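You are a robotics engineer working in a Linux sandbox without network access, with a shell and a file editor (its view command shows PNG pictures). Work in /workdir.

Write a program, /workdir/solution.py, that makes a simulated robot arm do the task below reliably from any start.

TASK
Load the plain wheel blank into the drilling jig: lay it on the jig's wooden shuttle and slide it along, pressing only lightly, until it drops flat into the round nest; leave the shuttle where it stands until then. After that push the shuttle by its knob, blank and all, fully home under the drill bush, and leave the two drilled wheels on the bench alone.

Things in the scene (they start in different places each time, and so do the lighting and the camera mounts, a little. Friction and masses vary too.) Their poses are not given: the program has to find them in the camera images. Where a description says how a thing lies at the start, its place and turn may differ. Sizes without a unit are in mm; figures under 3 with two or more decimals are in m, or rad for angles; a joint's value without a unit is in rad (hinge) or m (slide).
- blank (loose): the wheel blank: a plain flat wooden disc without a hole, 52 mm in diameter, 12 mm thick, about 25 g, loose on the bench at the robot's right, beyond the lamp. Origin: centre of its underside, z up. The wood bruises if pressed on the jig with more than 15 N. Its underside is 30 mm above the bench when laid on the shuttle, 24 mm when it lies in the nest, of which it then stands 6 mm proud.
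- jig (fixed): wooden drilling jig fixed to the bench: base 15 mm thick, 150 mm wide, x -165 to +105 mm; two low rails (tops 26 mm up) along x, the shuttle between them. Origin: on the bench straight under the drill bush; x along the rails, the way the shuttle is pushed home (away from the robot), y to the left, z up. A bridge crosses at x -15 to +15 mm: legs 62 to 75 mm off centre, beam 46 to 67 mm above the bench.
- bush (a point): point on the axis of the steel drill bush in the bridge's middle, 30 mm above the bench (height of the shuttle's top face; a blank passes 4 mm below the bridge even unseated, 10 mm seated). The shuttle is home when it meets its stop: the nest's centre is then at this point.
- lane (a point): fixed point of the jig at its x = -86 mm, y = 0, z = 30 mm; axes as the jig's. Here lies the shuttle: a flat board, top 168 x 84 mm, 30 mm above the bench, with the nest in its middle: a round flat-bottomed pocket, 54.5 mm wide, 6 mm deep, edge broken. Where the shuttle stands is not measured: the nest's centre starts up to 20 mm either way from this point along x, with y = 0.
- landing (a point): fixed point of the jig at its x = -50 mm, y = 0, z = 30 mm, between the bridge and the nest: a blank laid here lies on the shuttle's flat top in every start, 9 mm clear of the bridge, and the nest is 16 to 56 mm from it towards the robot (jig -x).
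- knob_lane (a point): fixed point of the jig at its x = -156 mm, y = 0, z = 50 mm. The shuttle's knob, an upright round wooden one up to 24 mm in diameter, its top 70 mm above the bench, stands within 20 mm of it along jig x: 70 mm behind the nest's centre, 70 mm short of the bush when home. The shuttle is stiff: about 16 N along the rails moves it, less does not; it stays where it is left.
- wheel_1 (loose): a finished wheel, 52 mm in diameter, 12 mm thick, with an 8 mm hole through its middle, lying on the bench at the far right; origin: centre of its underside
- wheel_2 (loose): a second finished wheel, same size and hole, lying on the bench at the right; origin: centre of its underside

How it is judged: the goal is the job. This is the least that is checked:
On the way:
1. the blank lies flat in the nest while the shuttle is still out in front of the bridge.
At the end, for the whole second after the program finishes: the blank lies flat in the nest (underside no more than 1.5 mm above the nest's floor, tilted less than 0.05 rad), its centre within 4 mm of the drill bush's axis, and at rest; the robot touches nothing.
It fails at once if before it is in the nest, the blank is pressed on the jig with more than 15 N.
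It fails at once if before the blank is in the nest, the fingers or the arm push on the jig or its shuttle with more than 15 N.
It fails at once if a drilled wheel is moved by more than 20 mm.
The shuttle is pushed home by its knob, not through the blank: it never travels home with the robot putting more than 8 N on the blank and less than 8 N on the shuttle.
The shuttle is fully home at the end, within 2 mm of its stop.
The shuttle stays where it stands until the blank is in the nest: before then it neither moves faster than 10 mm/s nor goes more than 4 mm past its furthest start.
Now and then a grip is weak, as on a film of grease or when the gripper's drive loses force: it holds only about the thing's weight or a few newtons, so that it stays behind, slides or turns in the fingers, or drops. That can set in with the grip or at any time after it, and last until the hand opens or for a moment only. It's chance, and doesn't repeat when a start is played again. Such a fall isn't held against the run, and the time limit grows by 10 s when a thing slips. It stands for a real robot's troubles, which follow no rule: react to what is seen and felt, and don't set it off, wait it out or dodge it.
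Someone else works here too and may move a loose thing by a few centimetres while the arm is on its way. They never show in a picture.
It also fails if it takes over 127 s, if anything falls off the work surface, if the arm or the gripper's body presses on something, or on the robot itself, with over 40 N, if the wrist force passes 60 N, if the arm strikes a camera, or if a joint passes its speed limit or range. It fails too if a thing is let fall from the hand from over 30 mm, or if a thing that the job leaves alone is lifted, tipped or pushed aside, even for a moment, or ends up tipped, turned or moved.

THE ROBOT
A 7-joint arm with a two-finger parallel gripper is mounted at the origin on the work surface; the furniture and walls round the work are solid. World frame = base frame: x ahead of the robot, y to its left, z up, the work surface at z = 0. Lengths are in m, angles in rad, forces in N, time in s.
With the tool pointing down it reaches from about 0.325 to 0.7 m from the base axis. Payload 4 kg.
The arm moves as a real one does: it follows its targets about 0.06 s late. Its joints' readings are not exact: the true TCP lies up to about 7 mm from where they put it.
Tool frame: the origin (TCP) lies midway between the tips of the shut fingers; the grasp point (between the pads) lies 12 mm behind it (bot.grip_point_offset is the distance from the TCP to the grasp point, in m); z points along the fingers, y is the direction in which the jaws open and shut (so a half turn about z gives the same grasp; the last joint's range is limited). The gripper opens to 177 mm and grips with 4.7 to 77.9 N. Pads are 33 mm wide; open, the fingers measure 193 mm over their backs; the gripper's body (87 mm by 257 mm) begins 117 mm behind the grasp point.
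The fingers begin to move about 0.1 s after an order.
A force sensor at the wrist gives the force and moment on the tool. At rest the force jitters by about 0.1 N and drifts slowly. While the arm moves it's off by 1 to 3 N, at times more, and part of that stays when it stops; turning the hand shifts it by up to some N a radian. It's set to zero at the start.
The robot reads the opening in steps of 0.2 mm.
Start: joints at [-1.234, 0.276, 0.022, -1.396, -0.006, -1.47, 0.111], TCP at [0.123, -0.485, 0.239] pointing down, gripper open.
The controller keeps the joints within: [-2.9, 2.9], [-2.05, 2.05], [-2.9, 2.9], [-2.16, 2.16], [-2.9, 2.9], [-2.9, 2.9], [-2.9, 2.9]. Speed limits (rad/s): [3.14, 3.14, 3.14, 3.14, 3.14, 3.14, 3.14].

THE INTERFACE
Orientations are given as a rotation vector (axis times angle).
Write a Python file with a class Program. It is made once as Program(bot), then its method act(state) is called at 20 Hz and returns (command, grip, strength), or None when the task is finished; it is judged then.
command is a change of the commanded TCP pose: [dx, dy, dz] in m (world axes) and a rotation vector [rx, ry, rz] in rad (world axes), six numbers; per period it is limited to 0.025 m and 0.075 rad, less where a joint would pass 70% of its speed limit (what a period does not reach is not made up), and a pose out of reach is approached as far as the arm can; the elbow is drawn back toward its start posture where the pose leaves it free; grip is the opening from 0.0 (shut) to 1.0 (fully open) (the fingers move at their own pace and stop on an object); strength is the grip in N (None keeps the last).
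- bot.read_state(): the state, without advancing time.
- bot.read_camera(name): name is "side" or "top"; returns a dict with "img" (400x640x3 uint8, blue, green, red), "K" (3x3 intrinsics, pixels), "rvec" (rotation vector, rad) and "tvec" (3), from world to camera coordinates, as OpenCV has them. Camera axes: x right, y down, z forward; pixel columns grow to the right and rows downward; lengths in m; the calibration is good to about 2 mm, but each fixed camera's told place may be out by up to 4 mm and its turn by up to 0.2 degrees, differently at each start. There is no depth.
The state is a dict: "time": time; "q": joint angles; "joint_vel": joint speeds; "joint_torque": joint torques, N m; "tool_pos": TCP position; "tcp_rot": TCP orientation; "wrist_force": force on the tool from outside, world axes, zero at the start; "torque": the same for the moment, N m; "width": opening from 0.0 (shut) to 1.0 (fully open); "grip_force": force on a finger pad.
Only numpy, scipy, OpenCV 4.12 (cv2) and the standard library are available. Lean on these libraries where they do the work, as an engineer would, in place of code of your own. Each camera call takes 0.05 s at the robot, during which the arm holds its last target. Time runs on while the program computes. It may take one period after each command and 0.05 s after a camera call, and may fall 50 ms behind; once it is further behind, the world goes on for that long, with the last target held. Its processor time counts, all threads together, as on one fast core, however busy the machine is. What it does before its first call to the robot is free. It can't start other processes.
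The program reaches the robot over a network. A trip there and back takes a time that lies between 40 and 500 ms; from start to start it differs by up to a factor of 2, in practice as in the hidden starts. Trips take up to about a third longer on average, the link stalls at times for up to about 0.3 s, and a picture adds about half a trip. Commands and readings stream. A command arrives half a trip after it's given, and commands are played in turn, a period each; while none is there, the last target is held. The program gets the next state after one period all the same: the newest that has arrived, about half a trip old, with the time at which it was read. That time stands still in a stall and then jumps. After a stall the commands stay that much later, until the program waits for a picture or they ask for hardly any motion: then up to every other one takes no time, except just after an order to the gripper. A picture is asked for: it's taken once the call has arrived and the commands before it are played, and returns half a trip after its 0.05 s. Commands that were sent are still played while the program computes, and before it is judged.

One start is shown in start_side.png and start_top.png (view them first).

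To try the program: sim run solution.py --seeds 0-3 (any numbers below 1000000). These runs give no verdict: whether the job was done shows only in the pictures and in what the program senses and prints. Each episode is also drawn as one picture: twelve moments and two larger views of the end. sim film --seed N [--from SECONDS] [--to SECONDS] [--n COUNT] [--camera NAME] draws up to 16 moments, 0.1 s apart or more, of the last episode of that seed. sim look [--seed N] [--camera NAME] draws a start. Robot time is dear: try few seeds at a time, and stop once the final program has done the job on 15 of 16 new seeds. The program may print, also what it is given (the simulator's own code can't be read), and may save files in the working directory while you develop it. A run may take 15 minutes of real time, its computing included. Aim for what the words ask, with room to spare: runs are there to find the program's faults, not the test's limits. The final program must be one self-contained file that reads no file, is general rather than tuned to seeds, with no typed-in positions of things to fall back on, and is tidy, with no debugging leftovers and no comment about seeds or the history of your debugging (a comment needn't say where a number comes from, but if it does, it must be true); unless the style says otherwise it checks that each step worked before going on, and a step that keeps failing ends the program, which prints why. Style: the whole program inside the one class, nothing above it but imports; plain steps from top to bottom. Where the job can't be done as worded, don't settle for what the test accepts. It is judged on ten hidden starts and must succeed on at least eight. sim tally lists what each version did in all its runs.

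View /workdir/start_side.png

View /workdir/start_top.png

```bash
cd /workdir; ls -la; sim --help; sim run --help; sim look --help; sim film --help; nproc; python3 -c "import cv2,scipy,numpy;print(cv2.__version__,scipy.__version__,numpy.__version__)"
```

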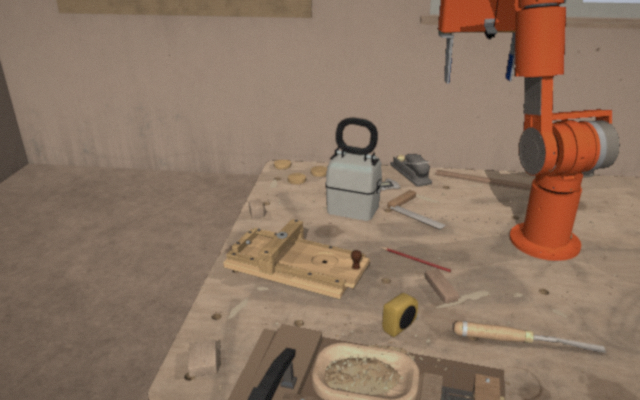

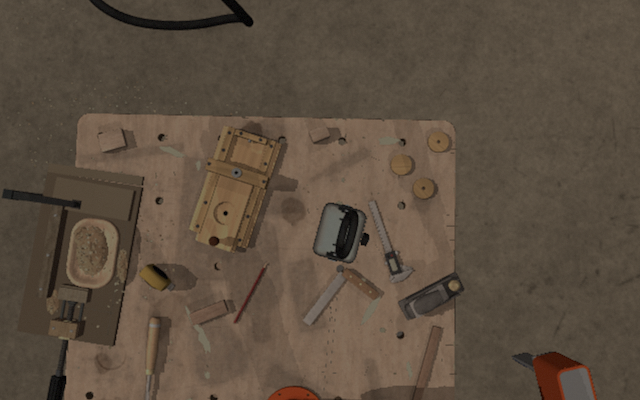

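```text
total 684
drwxr-xr-x  3 agent agent   4096 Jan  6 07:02 .
drwxr-xr-x 23 root  root    4096 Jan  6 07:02 ..
drwxr-xr-x  2 agent agent   4096 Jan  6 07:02 pics
-rw-r--r--  1 agent agent 355968 Jan  1  1970 start_side.png
-rw-r--r--  1 agent agent 330868 Jan  1  1970 start_top.png
usage: sim [-h] {run,look,film,tally} ...

positional arguments:
  {run,look,film,tally}

options:
  -h, --help            show this help message and exit
usage: sim run [-h] [--seeds SEEDS] [--film] program

positional arguments:
  program

options:
  -h, --help     show this help message and exit
  --seeds SEEDS
  --film
usage: sim look [-h] [--seed SEED] [--camera CAMERA]

options:
  -h, --help       show this help message and exit
  --seed SEED
  --camera CAMERA
usage: sim film [-h] [--seed SEED] [--from START] [--to STOP] [--n N]
                [--camera CAMERA]

options:
  -h, --help       show this help message and exit
  --seed SEED
  --from START
  --to STOP
  --n N
  --camera CAMERA
4
4.12.0 1.16.1 2.3.5
```

```bash
cd /workdir; mkdir -p d; cat > grab.py <<'E'
import numpy as np, cv2, pickle, time, os
class Program:
    def __init__(s,bot):
        s.bot=bot
    def act(s,st):
        n=len([f for f in os.listdir('/workdir/d') if f.startswith('g')])
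        out={'st':st}
        for c in('top','side'):
            out[c]=[s.bot.read_camera(c) for _ in range(2)]
            print(c,{k:v for k,v in out[c][0].items() if k!='img'}, s.bot.read_state()['time'])
        print(st, s.bot.grip_point_offset, [a for a in dir(s.bot) if a[0]!='_'])
        pickle.dump(out,open('/workdir/d/g%d_%d.pkl'%(n,os.getpid()),'wb'))
        return None
E
sim run grab.py --seeds 0-1; ls d pics; sim look --seed 2; sim tally
```

```text
seed 0: ran (2.99 s)
  peaks (forces smoothed over 0.04 s; joint_speed as a share of its limit): {'wrist_N': 0.04, 'joint_speed': 0.0}
  printed:
    top {'K': array([[558.7332243 ,   0.        , 313.97963102],
           [  0.        , 558.7332243 , 193.05582623],
           [  0.        ,   0.        ,   1.        ]]), 'rvec': array([ 2.18924249, -2.18013623,  0.08213881]), 'tvec': array([-0.02183155,  0.54518856,  1.33558817])} 0.7167
    side {'K': array([[547.2741098 ,   0.        , 322.74422235],
           [  0.        , 547.2741098 , 196.18950789],
           [  0.        ,   0.        ,   1.        ]]), 'rvec': array([ 0.15795182, -2.61195308,  1.59177813]), 'tvec': array([0.51443073, 0.10266438, 1.2551481 ])} 1.575
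    {'time': 0.0, 'q': array([-1.23233637,  0.27572543,  0.02615355, -1.40003458, -0.0040505 ,
           -1.46777387,  0.1121489 ]), 'joint_vel': array([-0.00318334, -0.00159132, -0.00276852, -0.00053217,  0.00164174,
            0.00496351,  0.0001972 ]), 'joint_torque': array([-1.22834334e-02, -2.85005107e+01, -7.19342124e-01,  1.15846264e+01,
           -9.97793937e-01,  9.24101221e-03,  1.50755328e-02]), 'tool_pos': array([ 0.12561806, -0.48319291,  0.23685146]), 'tcp_rot': array([-2.48005338e+00,  1.92258160e+00, -4.59229426e-05]), 'wrist_force': array([0., 0., 0.]), 'torque': array([-0.00192778, -0.00124696, -0.00289968]), 'grip_force': 0.0, 'width': 0.9998647125140925} 0.0115 ['MotionError', 'grip_point_offset', 'read_camera', 'read_state']
seed 1: ran (2.93 s)
  peaks (forces smoothed over 0.04 s; joint_speed as a share of its limit): {'wrist_N': 0.04, 'joint_speed': 0.0}
  printed:
    top {'K': array([[558.7332243 ,   0.        , 313.97963102],
           [  0.        , 558.7332243 , 193.05582623],
           [  0.        ,   0.        ,   1.        ]]), 'rvec': array([ 2.17905119, -2.22130826,  0.06187599]), 'tvec': array([-0.02983188,  0.51476432,  1.34545039])} 0.7
    side {'K': array([[547.2741098 ,   0.        , 322.74422235],
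           [  0.        , 547.2741098 , 196.18950789],
           [  0.        ,   0.        ,   1.        ]]), 'rvec': array([ 0.14359468, -2.63944395,  1.57449436]), 'tvec': array([0.5120048 , 0.09592582, 1.27883432])} 1.525
    {'time': 0.0, 'q': array([-1.23232153,  0.27573903,  0.02613287, -1.40004934, -0.00404631,
           -1.46773464,  0.11211958]), 'joint_vel': array([-0.00273966, -0.00046454,  0.00302011,  0.0020926 ,  0.0020226 ,
            0.00266048,  0.00106645]), 'joint_torque': array([-1.15602486e-02, -2.84951295e+01, -7.16755194e-01,  1.15910321e+01,
           -9.93000449e-01,  1.13077630e-02,  1.49912779e-02]), 'tool_pos': array([ 0.12561993, -0.48320008,  0.23683956]), 'tcp_rot': array([-2.48008143e+00,  1.92255607e+00, -5.94995754e-05]), 'wrist_force': array([0., 0., 0.]), 'torque': array([ 0.00286143, -0.00654683,  0.00193695]), 'grip_force': 0.0, 'width': 0.9998647125140925} 0.0115 ['MotionError', 'grip_point_offset', 'read_camera', 'read_state']
2 run
d:
g0_866.pkl
g0_867.pkl

pics:
picture: /workdir/pics/look_1.png
version 1, grab.py: 2 runs, on seeds 0-1; peak wrist force 0 N, highest fall 0 mm, largest shift of a thing to be left alone 0 mm
The program as it stands hasn't run.
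```

```bash
cd /workdir; cat > v.py <<'E'
import pickle,glob,cv2,numpy as np
rows=[]
for f in sorted(glob.glob('d/g0*.pkl')):
    o=pickle.load(open(f,'rb'))
    for c in('top','side'):
        v=o[c][0];R=cv2.Rodrigues(v['rvec'])[0];print(c,-R.T@v['tvec'], np.std(o[c][0]['img'].astype(float)-o[c][1]['img']))
    t=o['top'][0]['img'];s=o['side'][0]['img']
    up=lambda a:cv2.resize(a,None,fx=5,fy=5,interpolation=cv2.INTER_CUBIC)
    rows.append(np.vstack([up(t[105:265,170:470]),up(s[140:310,170:470])]))
for i,r in enumerate(rows):cv2.imwrite('d/v%d.png'%i,cv2.convertScaleAbs(r,alpha=1.3))
E
python3 v.py
```

View /workdir/d/v0.png

View /workdir/d/v1.png

View /workdir/pics/look_1.png

```text
top [ 0.44563741 -0.01759843  1.37207891] 1.3836294945171823
side [0.36354299 1.12520706 0.67254834] 2.3420656862502676
top [ 0.44788719 -0.02904399  1.36918315] 1.4144187395709975
side [0.3810695  1.13040656 0.69551056] 2.317777496005454
```

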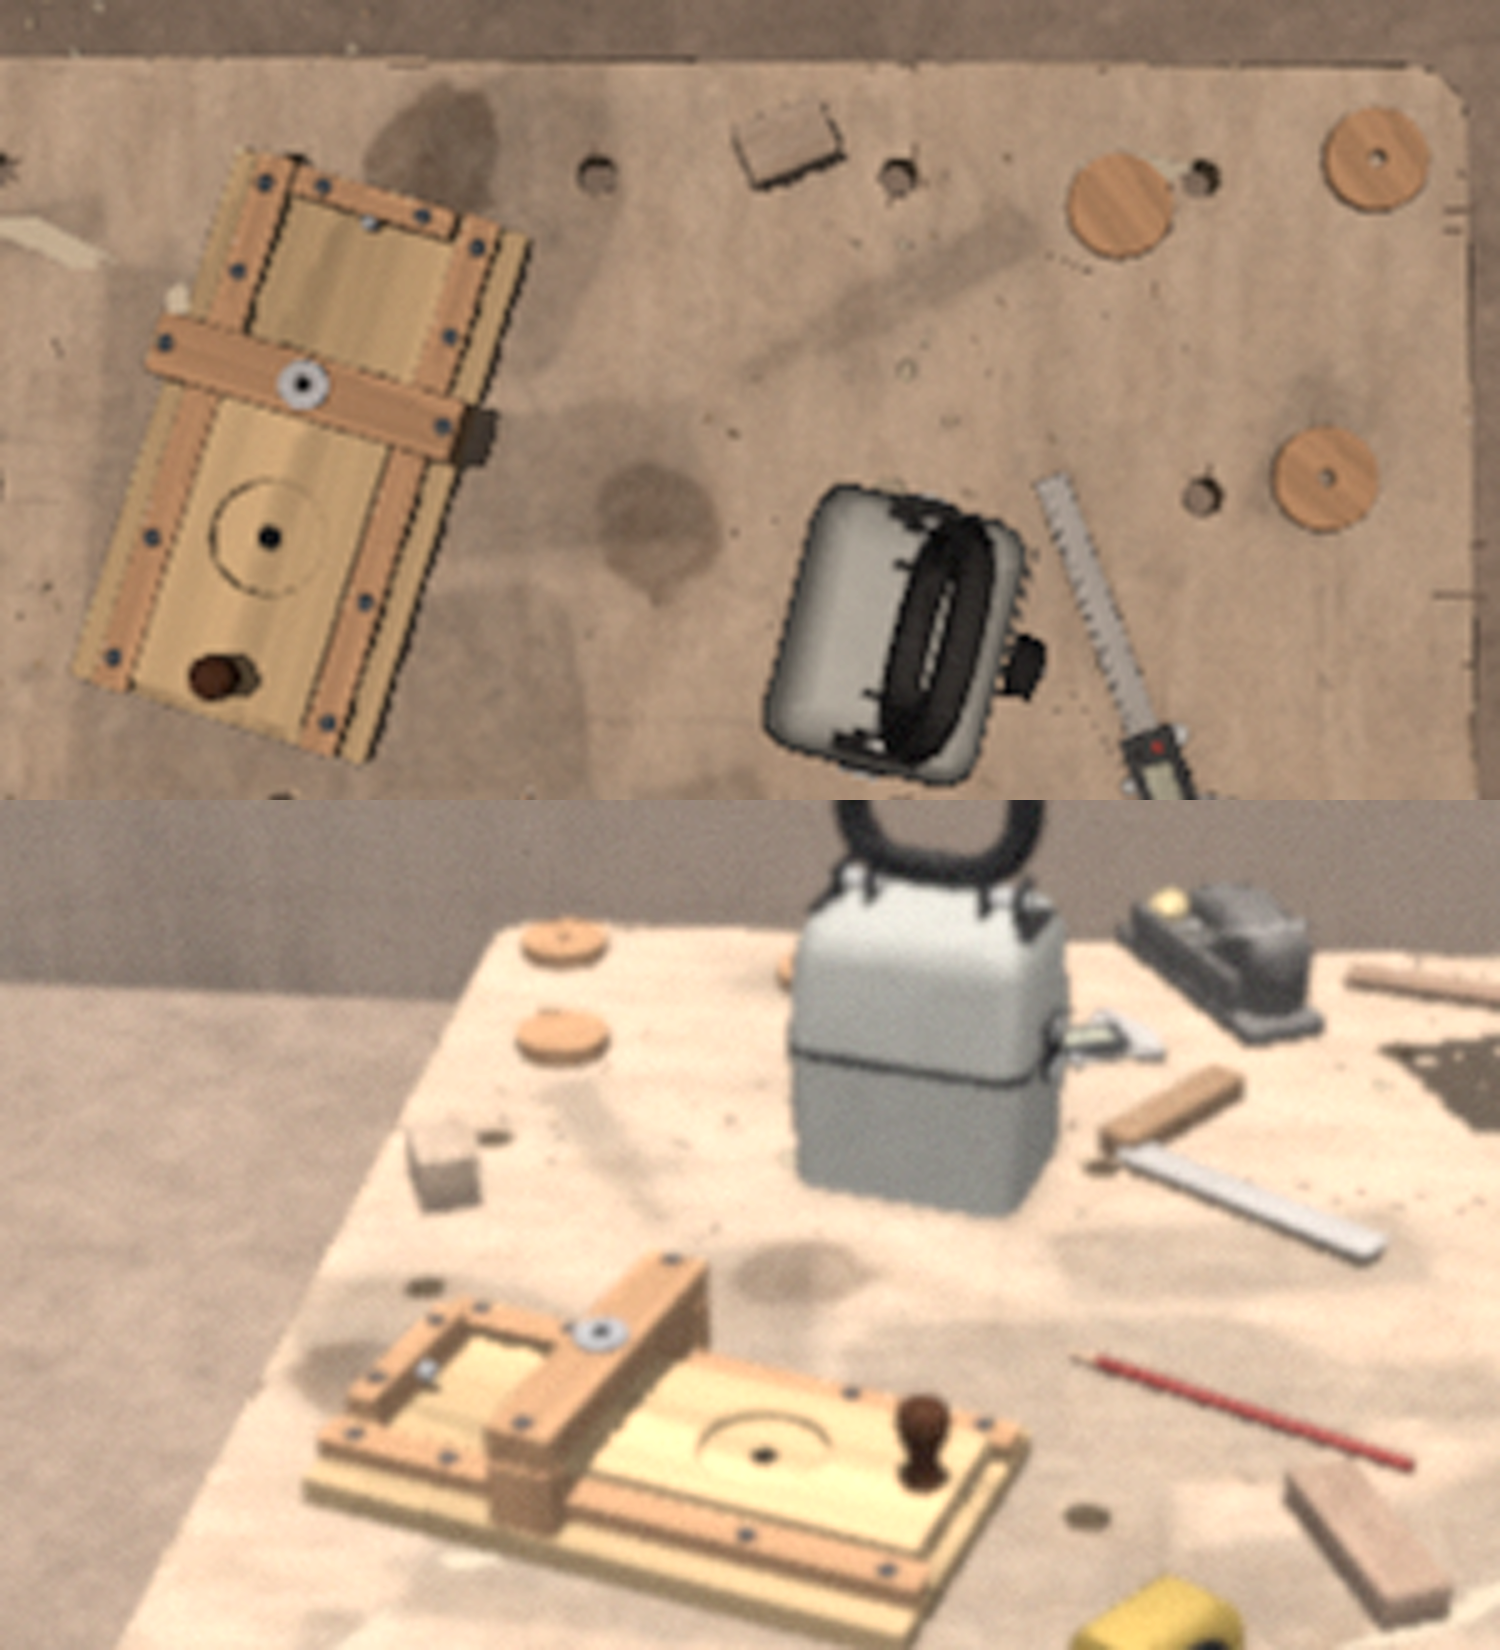

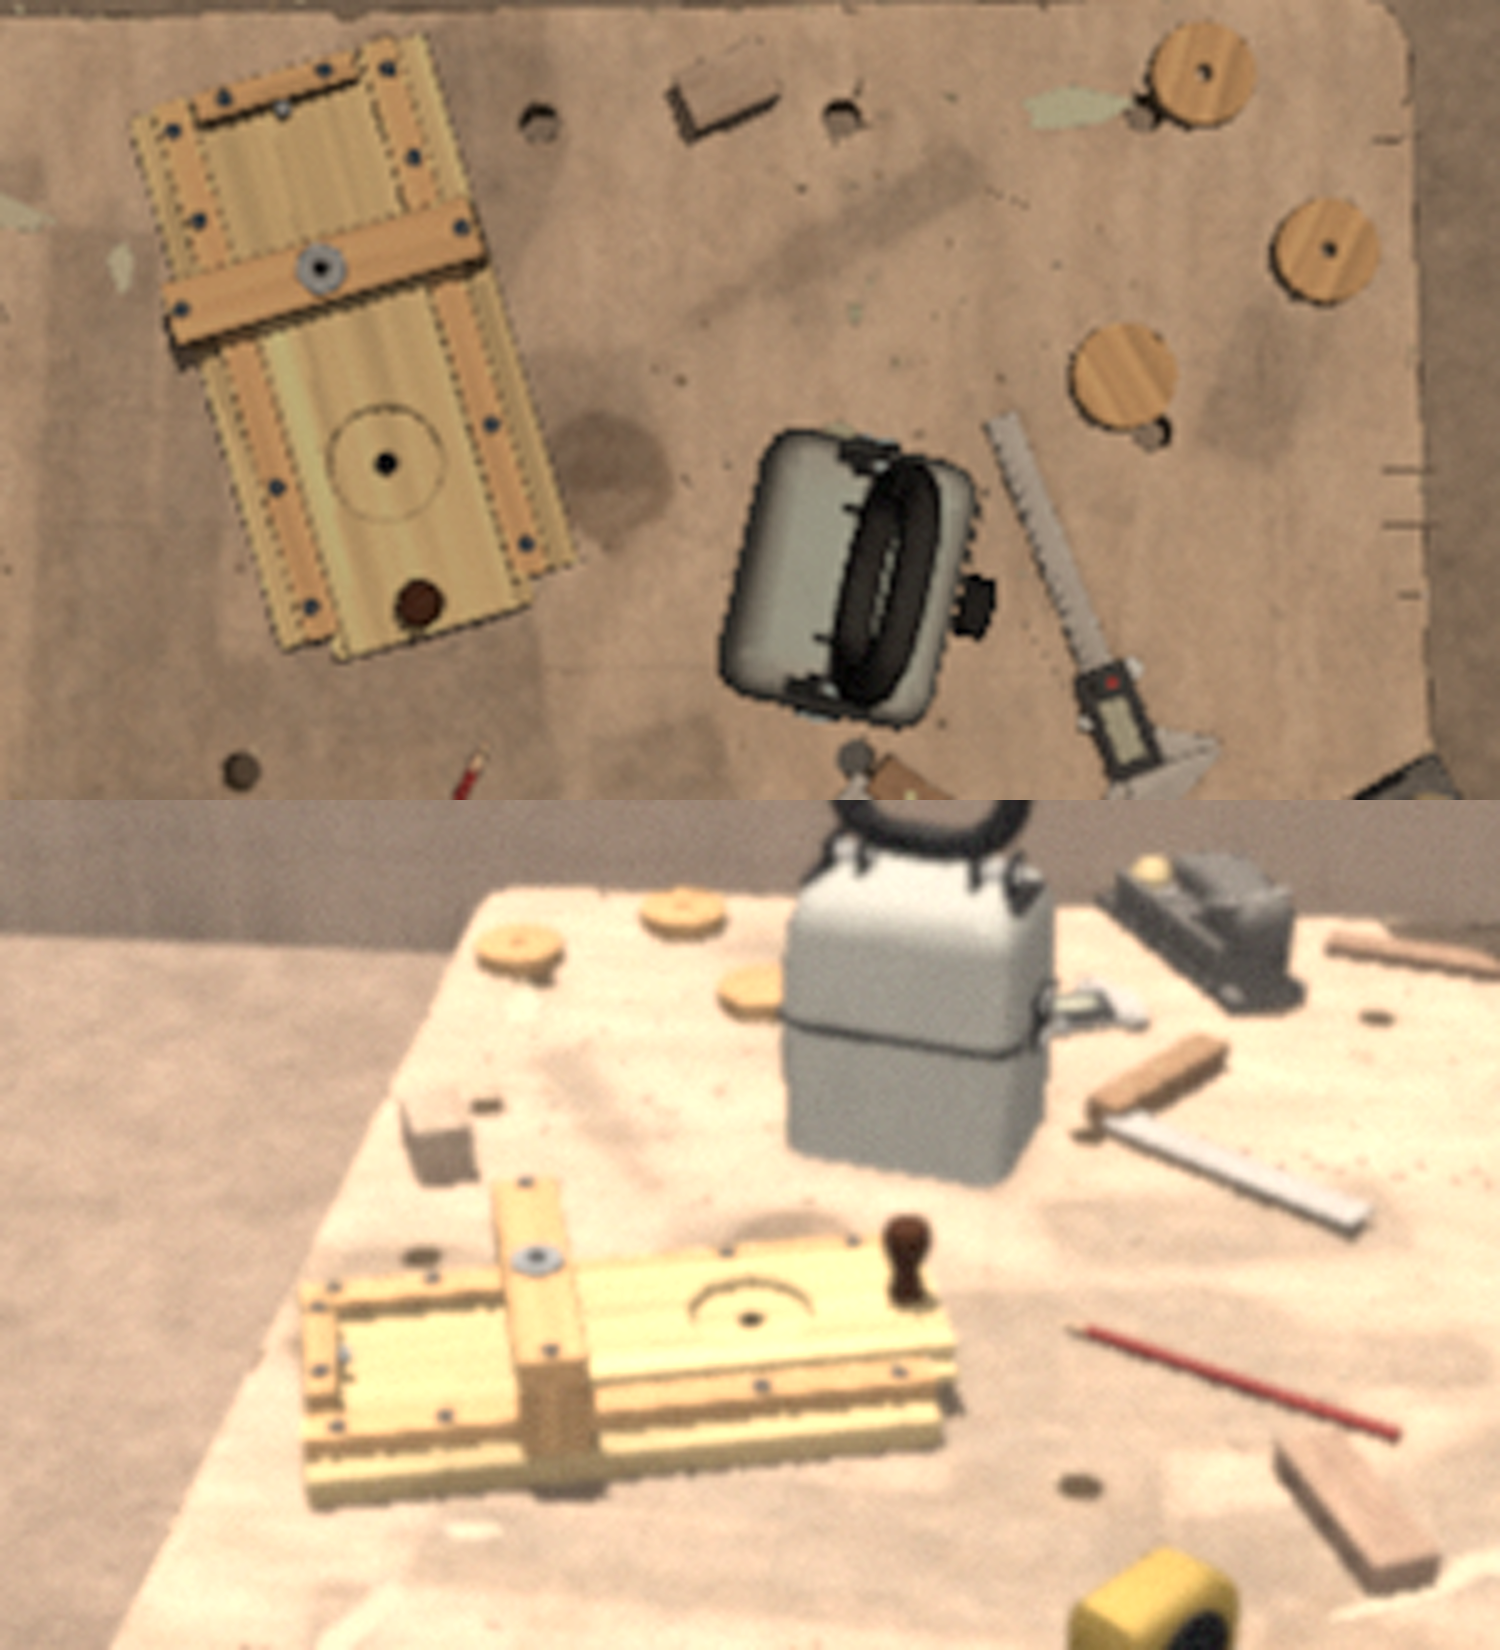

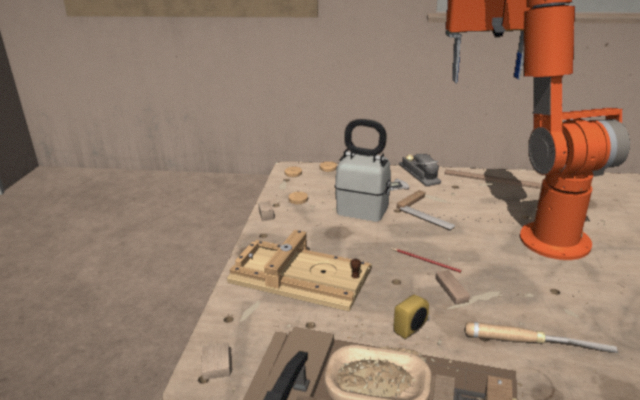

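```bash
cd /workdir; cat > grab.py <<'E'
import numpy as np, pickle, os
class Program:
    def __init__(s,bot):
        s.bot=bot
    def act(s,st):
        out={'st':st}
        for c in('top','side'):
            out[c]=[s.bot.read_camera(c)]
        print(s.bot.read_state()['time'])
        pickle.dump(out,open('/workdir/d/g1_%d.pkl'%(os.getpid()),'wb'))
        return None
E
sim run grab.py --seeds 2-11 | grep -v peaks | tr '\n' ' '; cat > v.py <<'E'
import pickle,glob,cv2,numpy as np
def ortho(v,z,x0=.75,y0=.35,W=.85,H=.5,s=.001):
    ys=y0-np.arange(int(W/s))*s; xs=x0-np.arange(int(H/s))*s
    Y,X=np.meshgrid(ys,xs);P=np.stack([X,Y,np.full_like(X,z)],-1)
    R=cv2.Rodrigues(v['rvec'])[0];p=(P@R.T+v['tvec'])@v['K'].T
    return cv2.remap(v['img'],(p[...,0]/p[...,2]).astype('f'),(p[...,1]/p[...,2]).astype('f'),cv2.INTER_CUBIC)
if __name__=='__main__':
    ims=[ortho(pickle.load(open(f,'rb'))['top'][0],.012,y0=.28,W=.78,s=.0012) for f in sorted(glob.glob('d/g*.pkl'))]
    cv2.imwrite('d/all.png',np.vstack([np.hstack(ims[i:i+3]) for i in range(0,12,3)]))
E
python3 v.py
```

View /workdir/d/all.png

```text
seed 2: ran (2.13 s)   printed:     0.7 seed 3: ran (2.22 s)   printed:     0.7917 seed 4: ran (2.28 s)   printed:     0.8333 seed 5: ran (2.22 s)   printed:     0.8167 seed 6: ran (2.28 s)   printed:     0.8333 seed 7: ran (2.26 s)   printed:     0.825 seed 8: ran (2.13 s)   printed:     0.725 seed 9: ran (2.42 s)   printed:     0.9667 seed 10: ran (2.2 s)   printed:     0.75 seed 11: ran (2.26 s)   printed:     0.8333 10 run
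```

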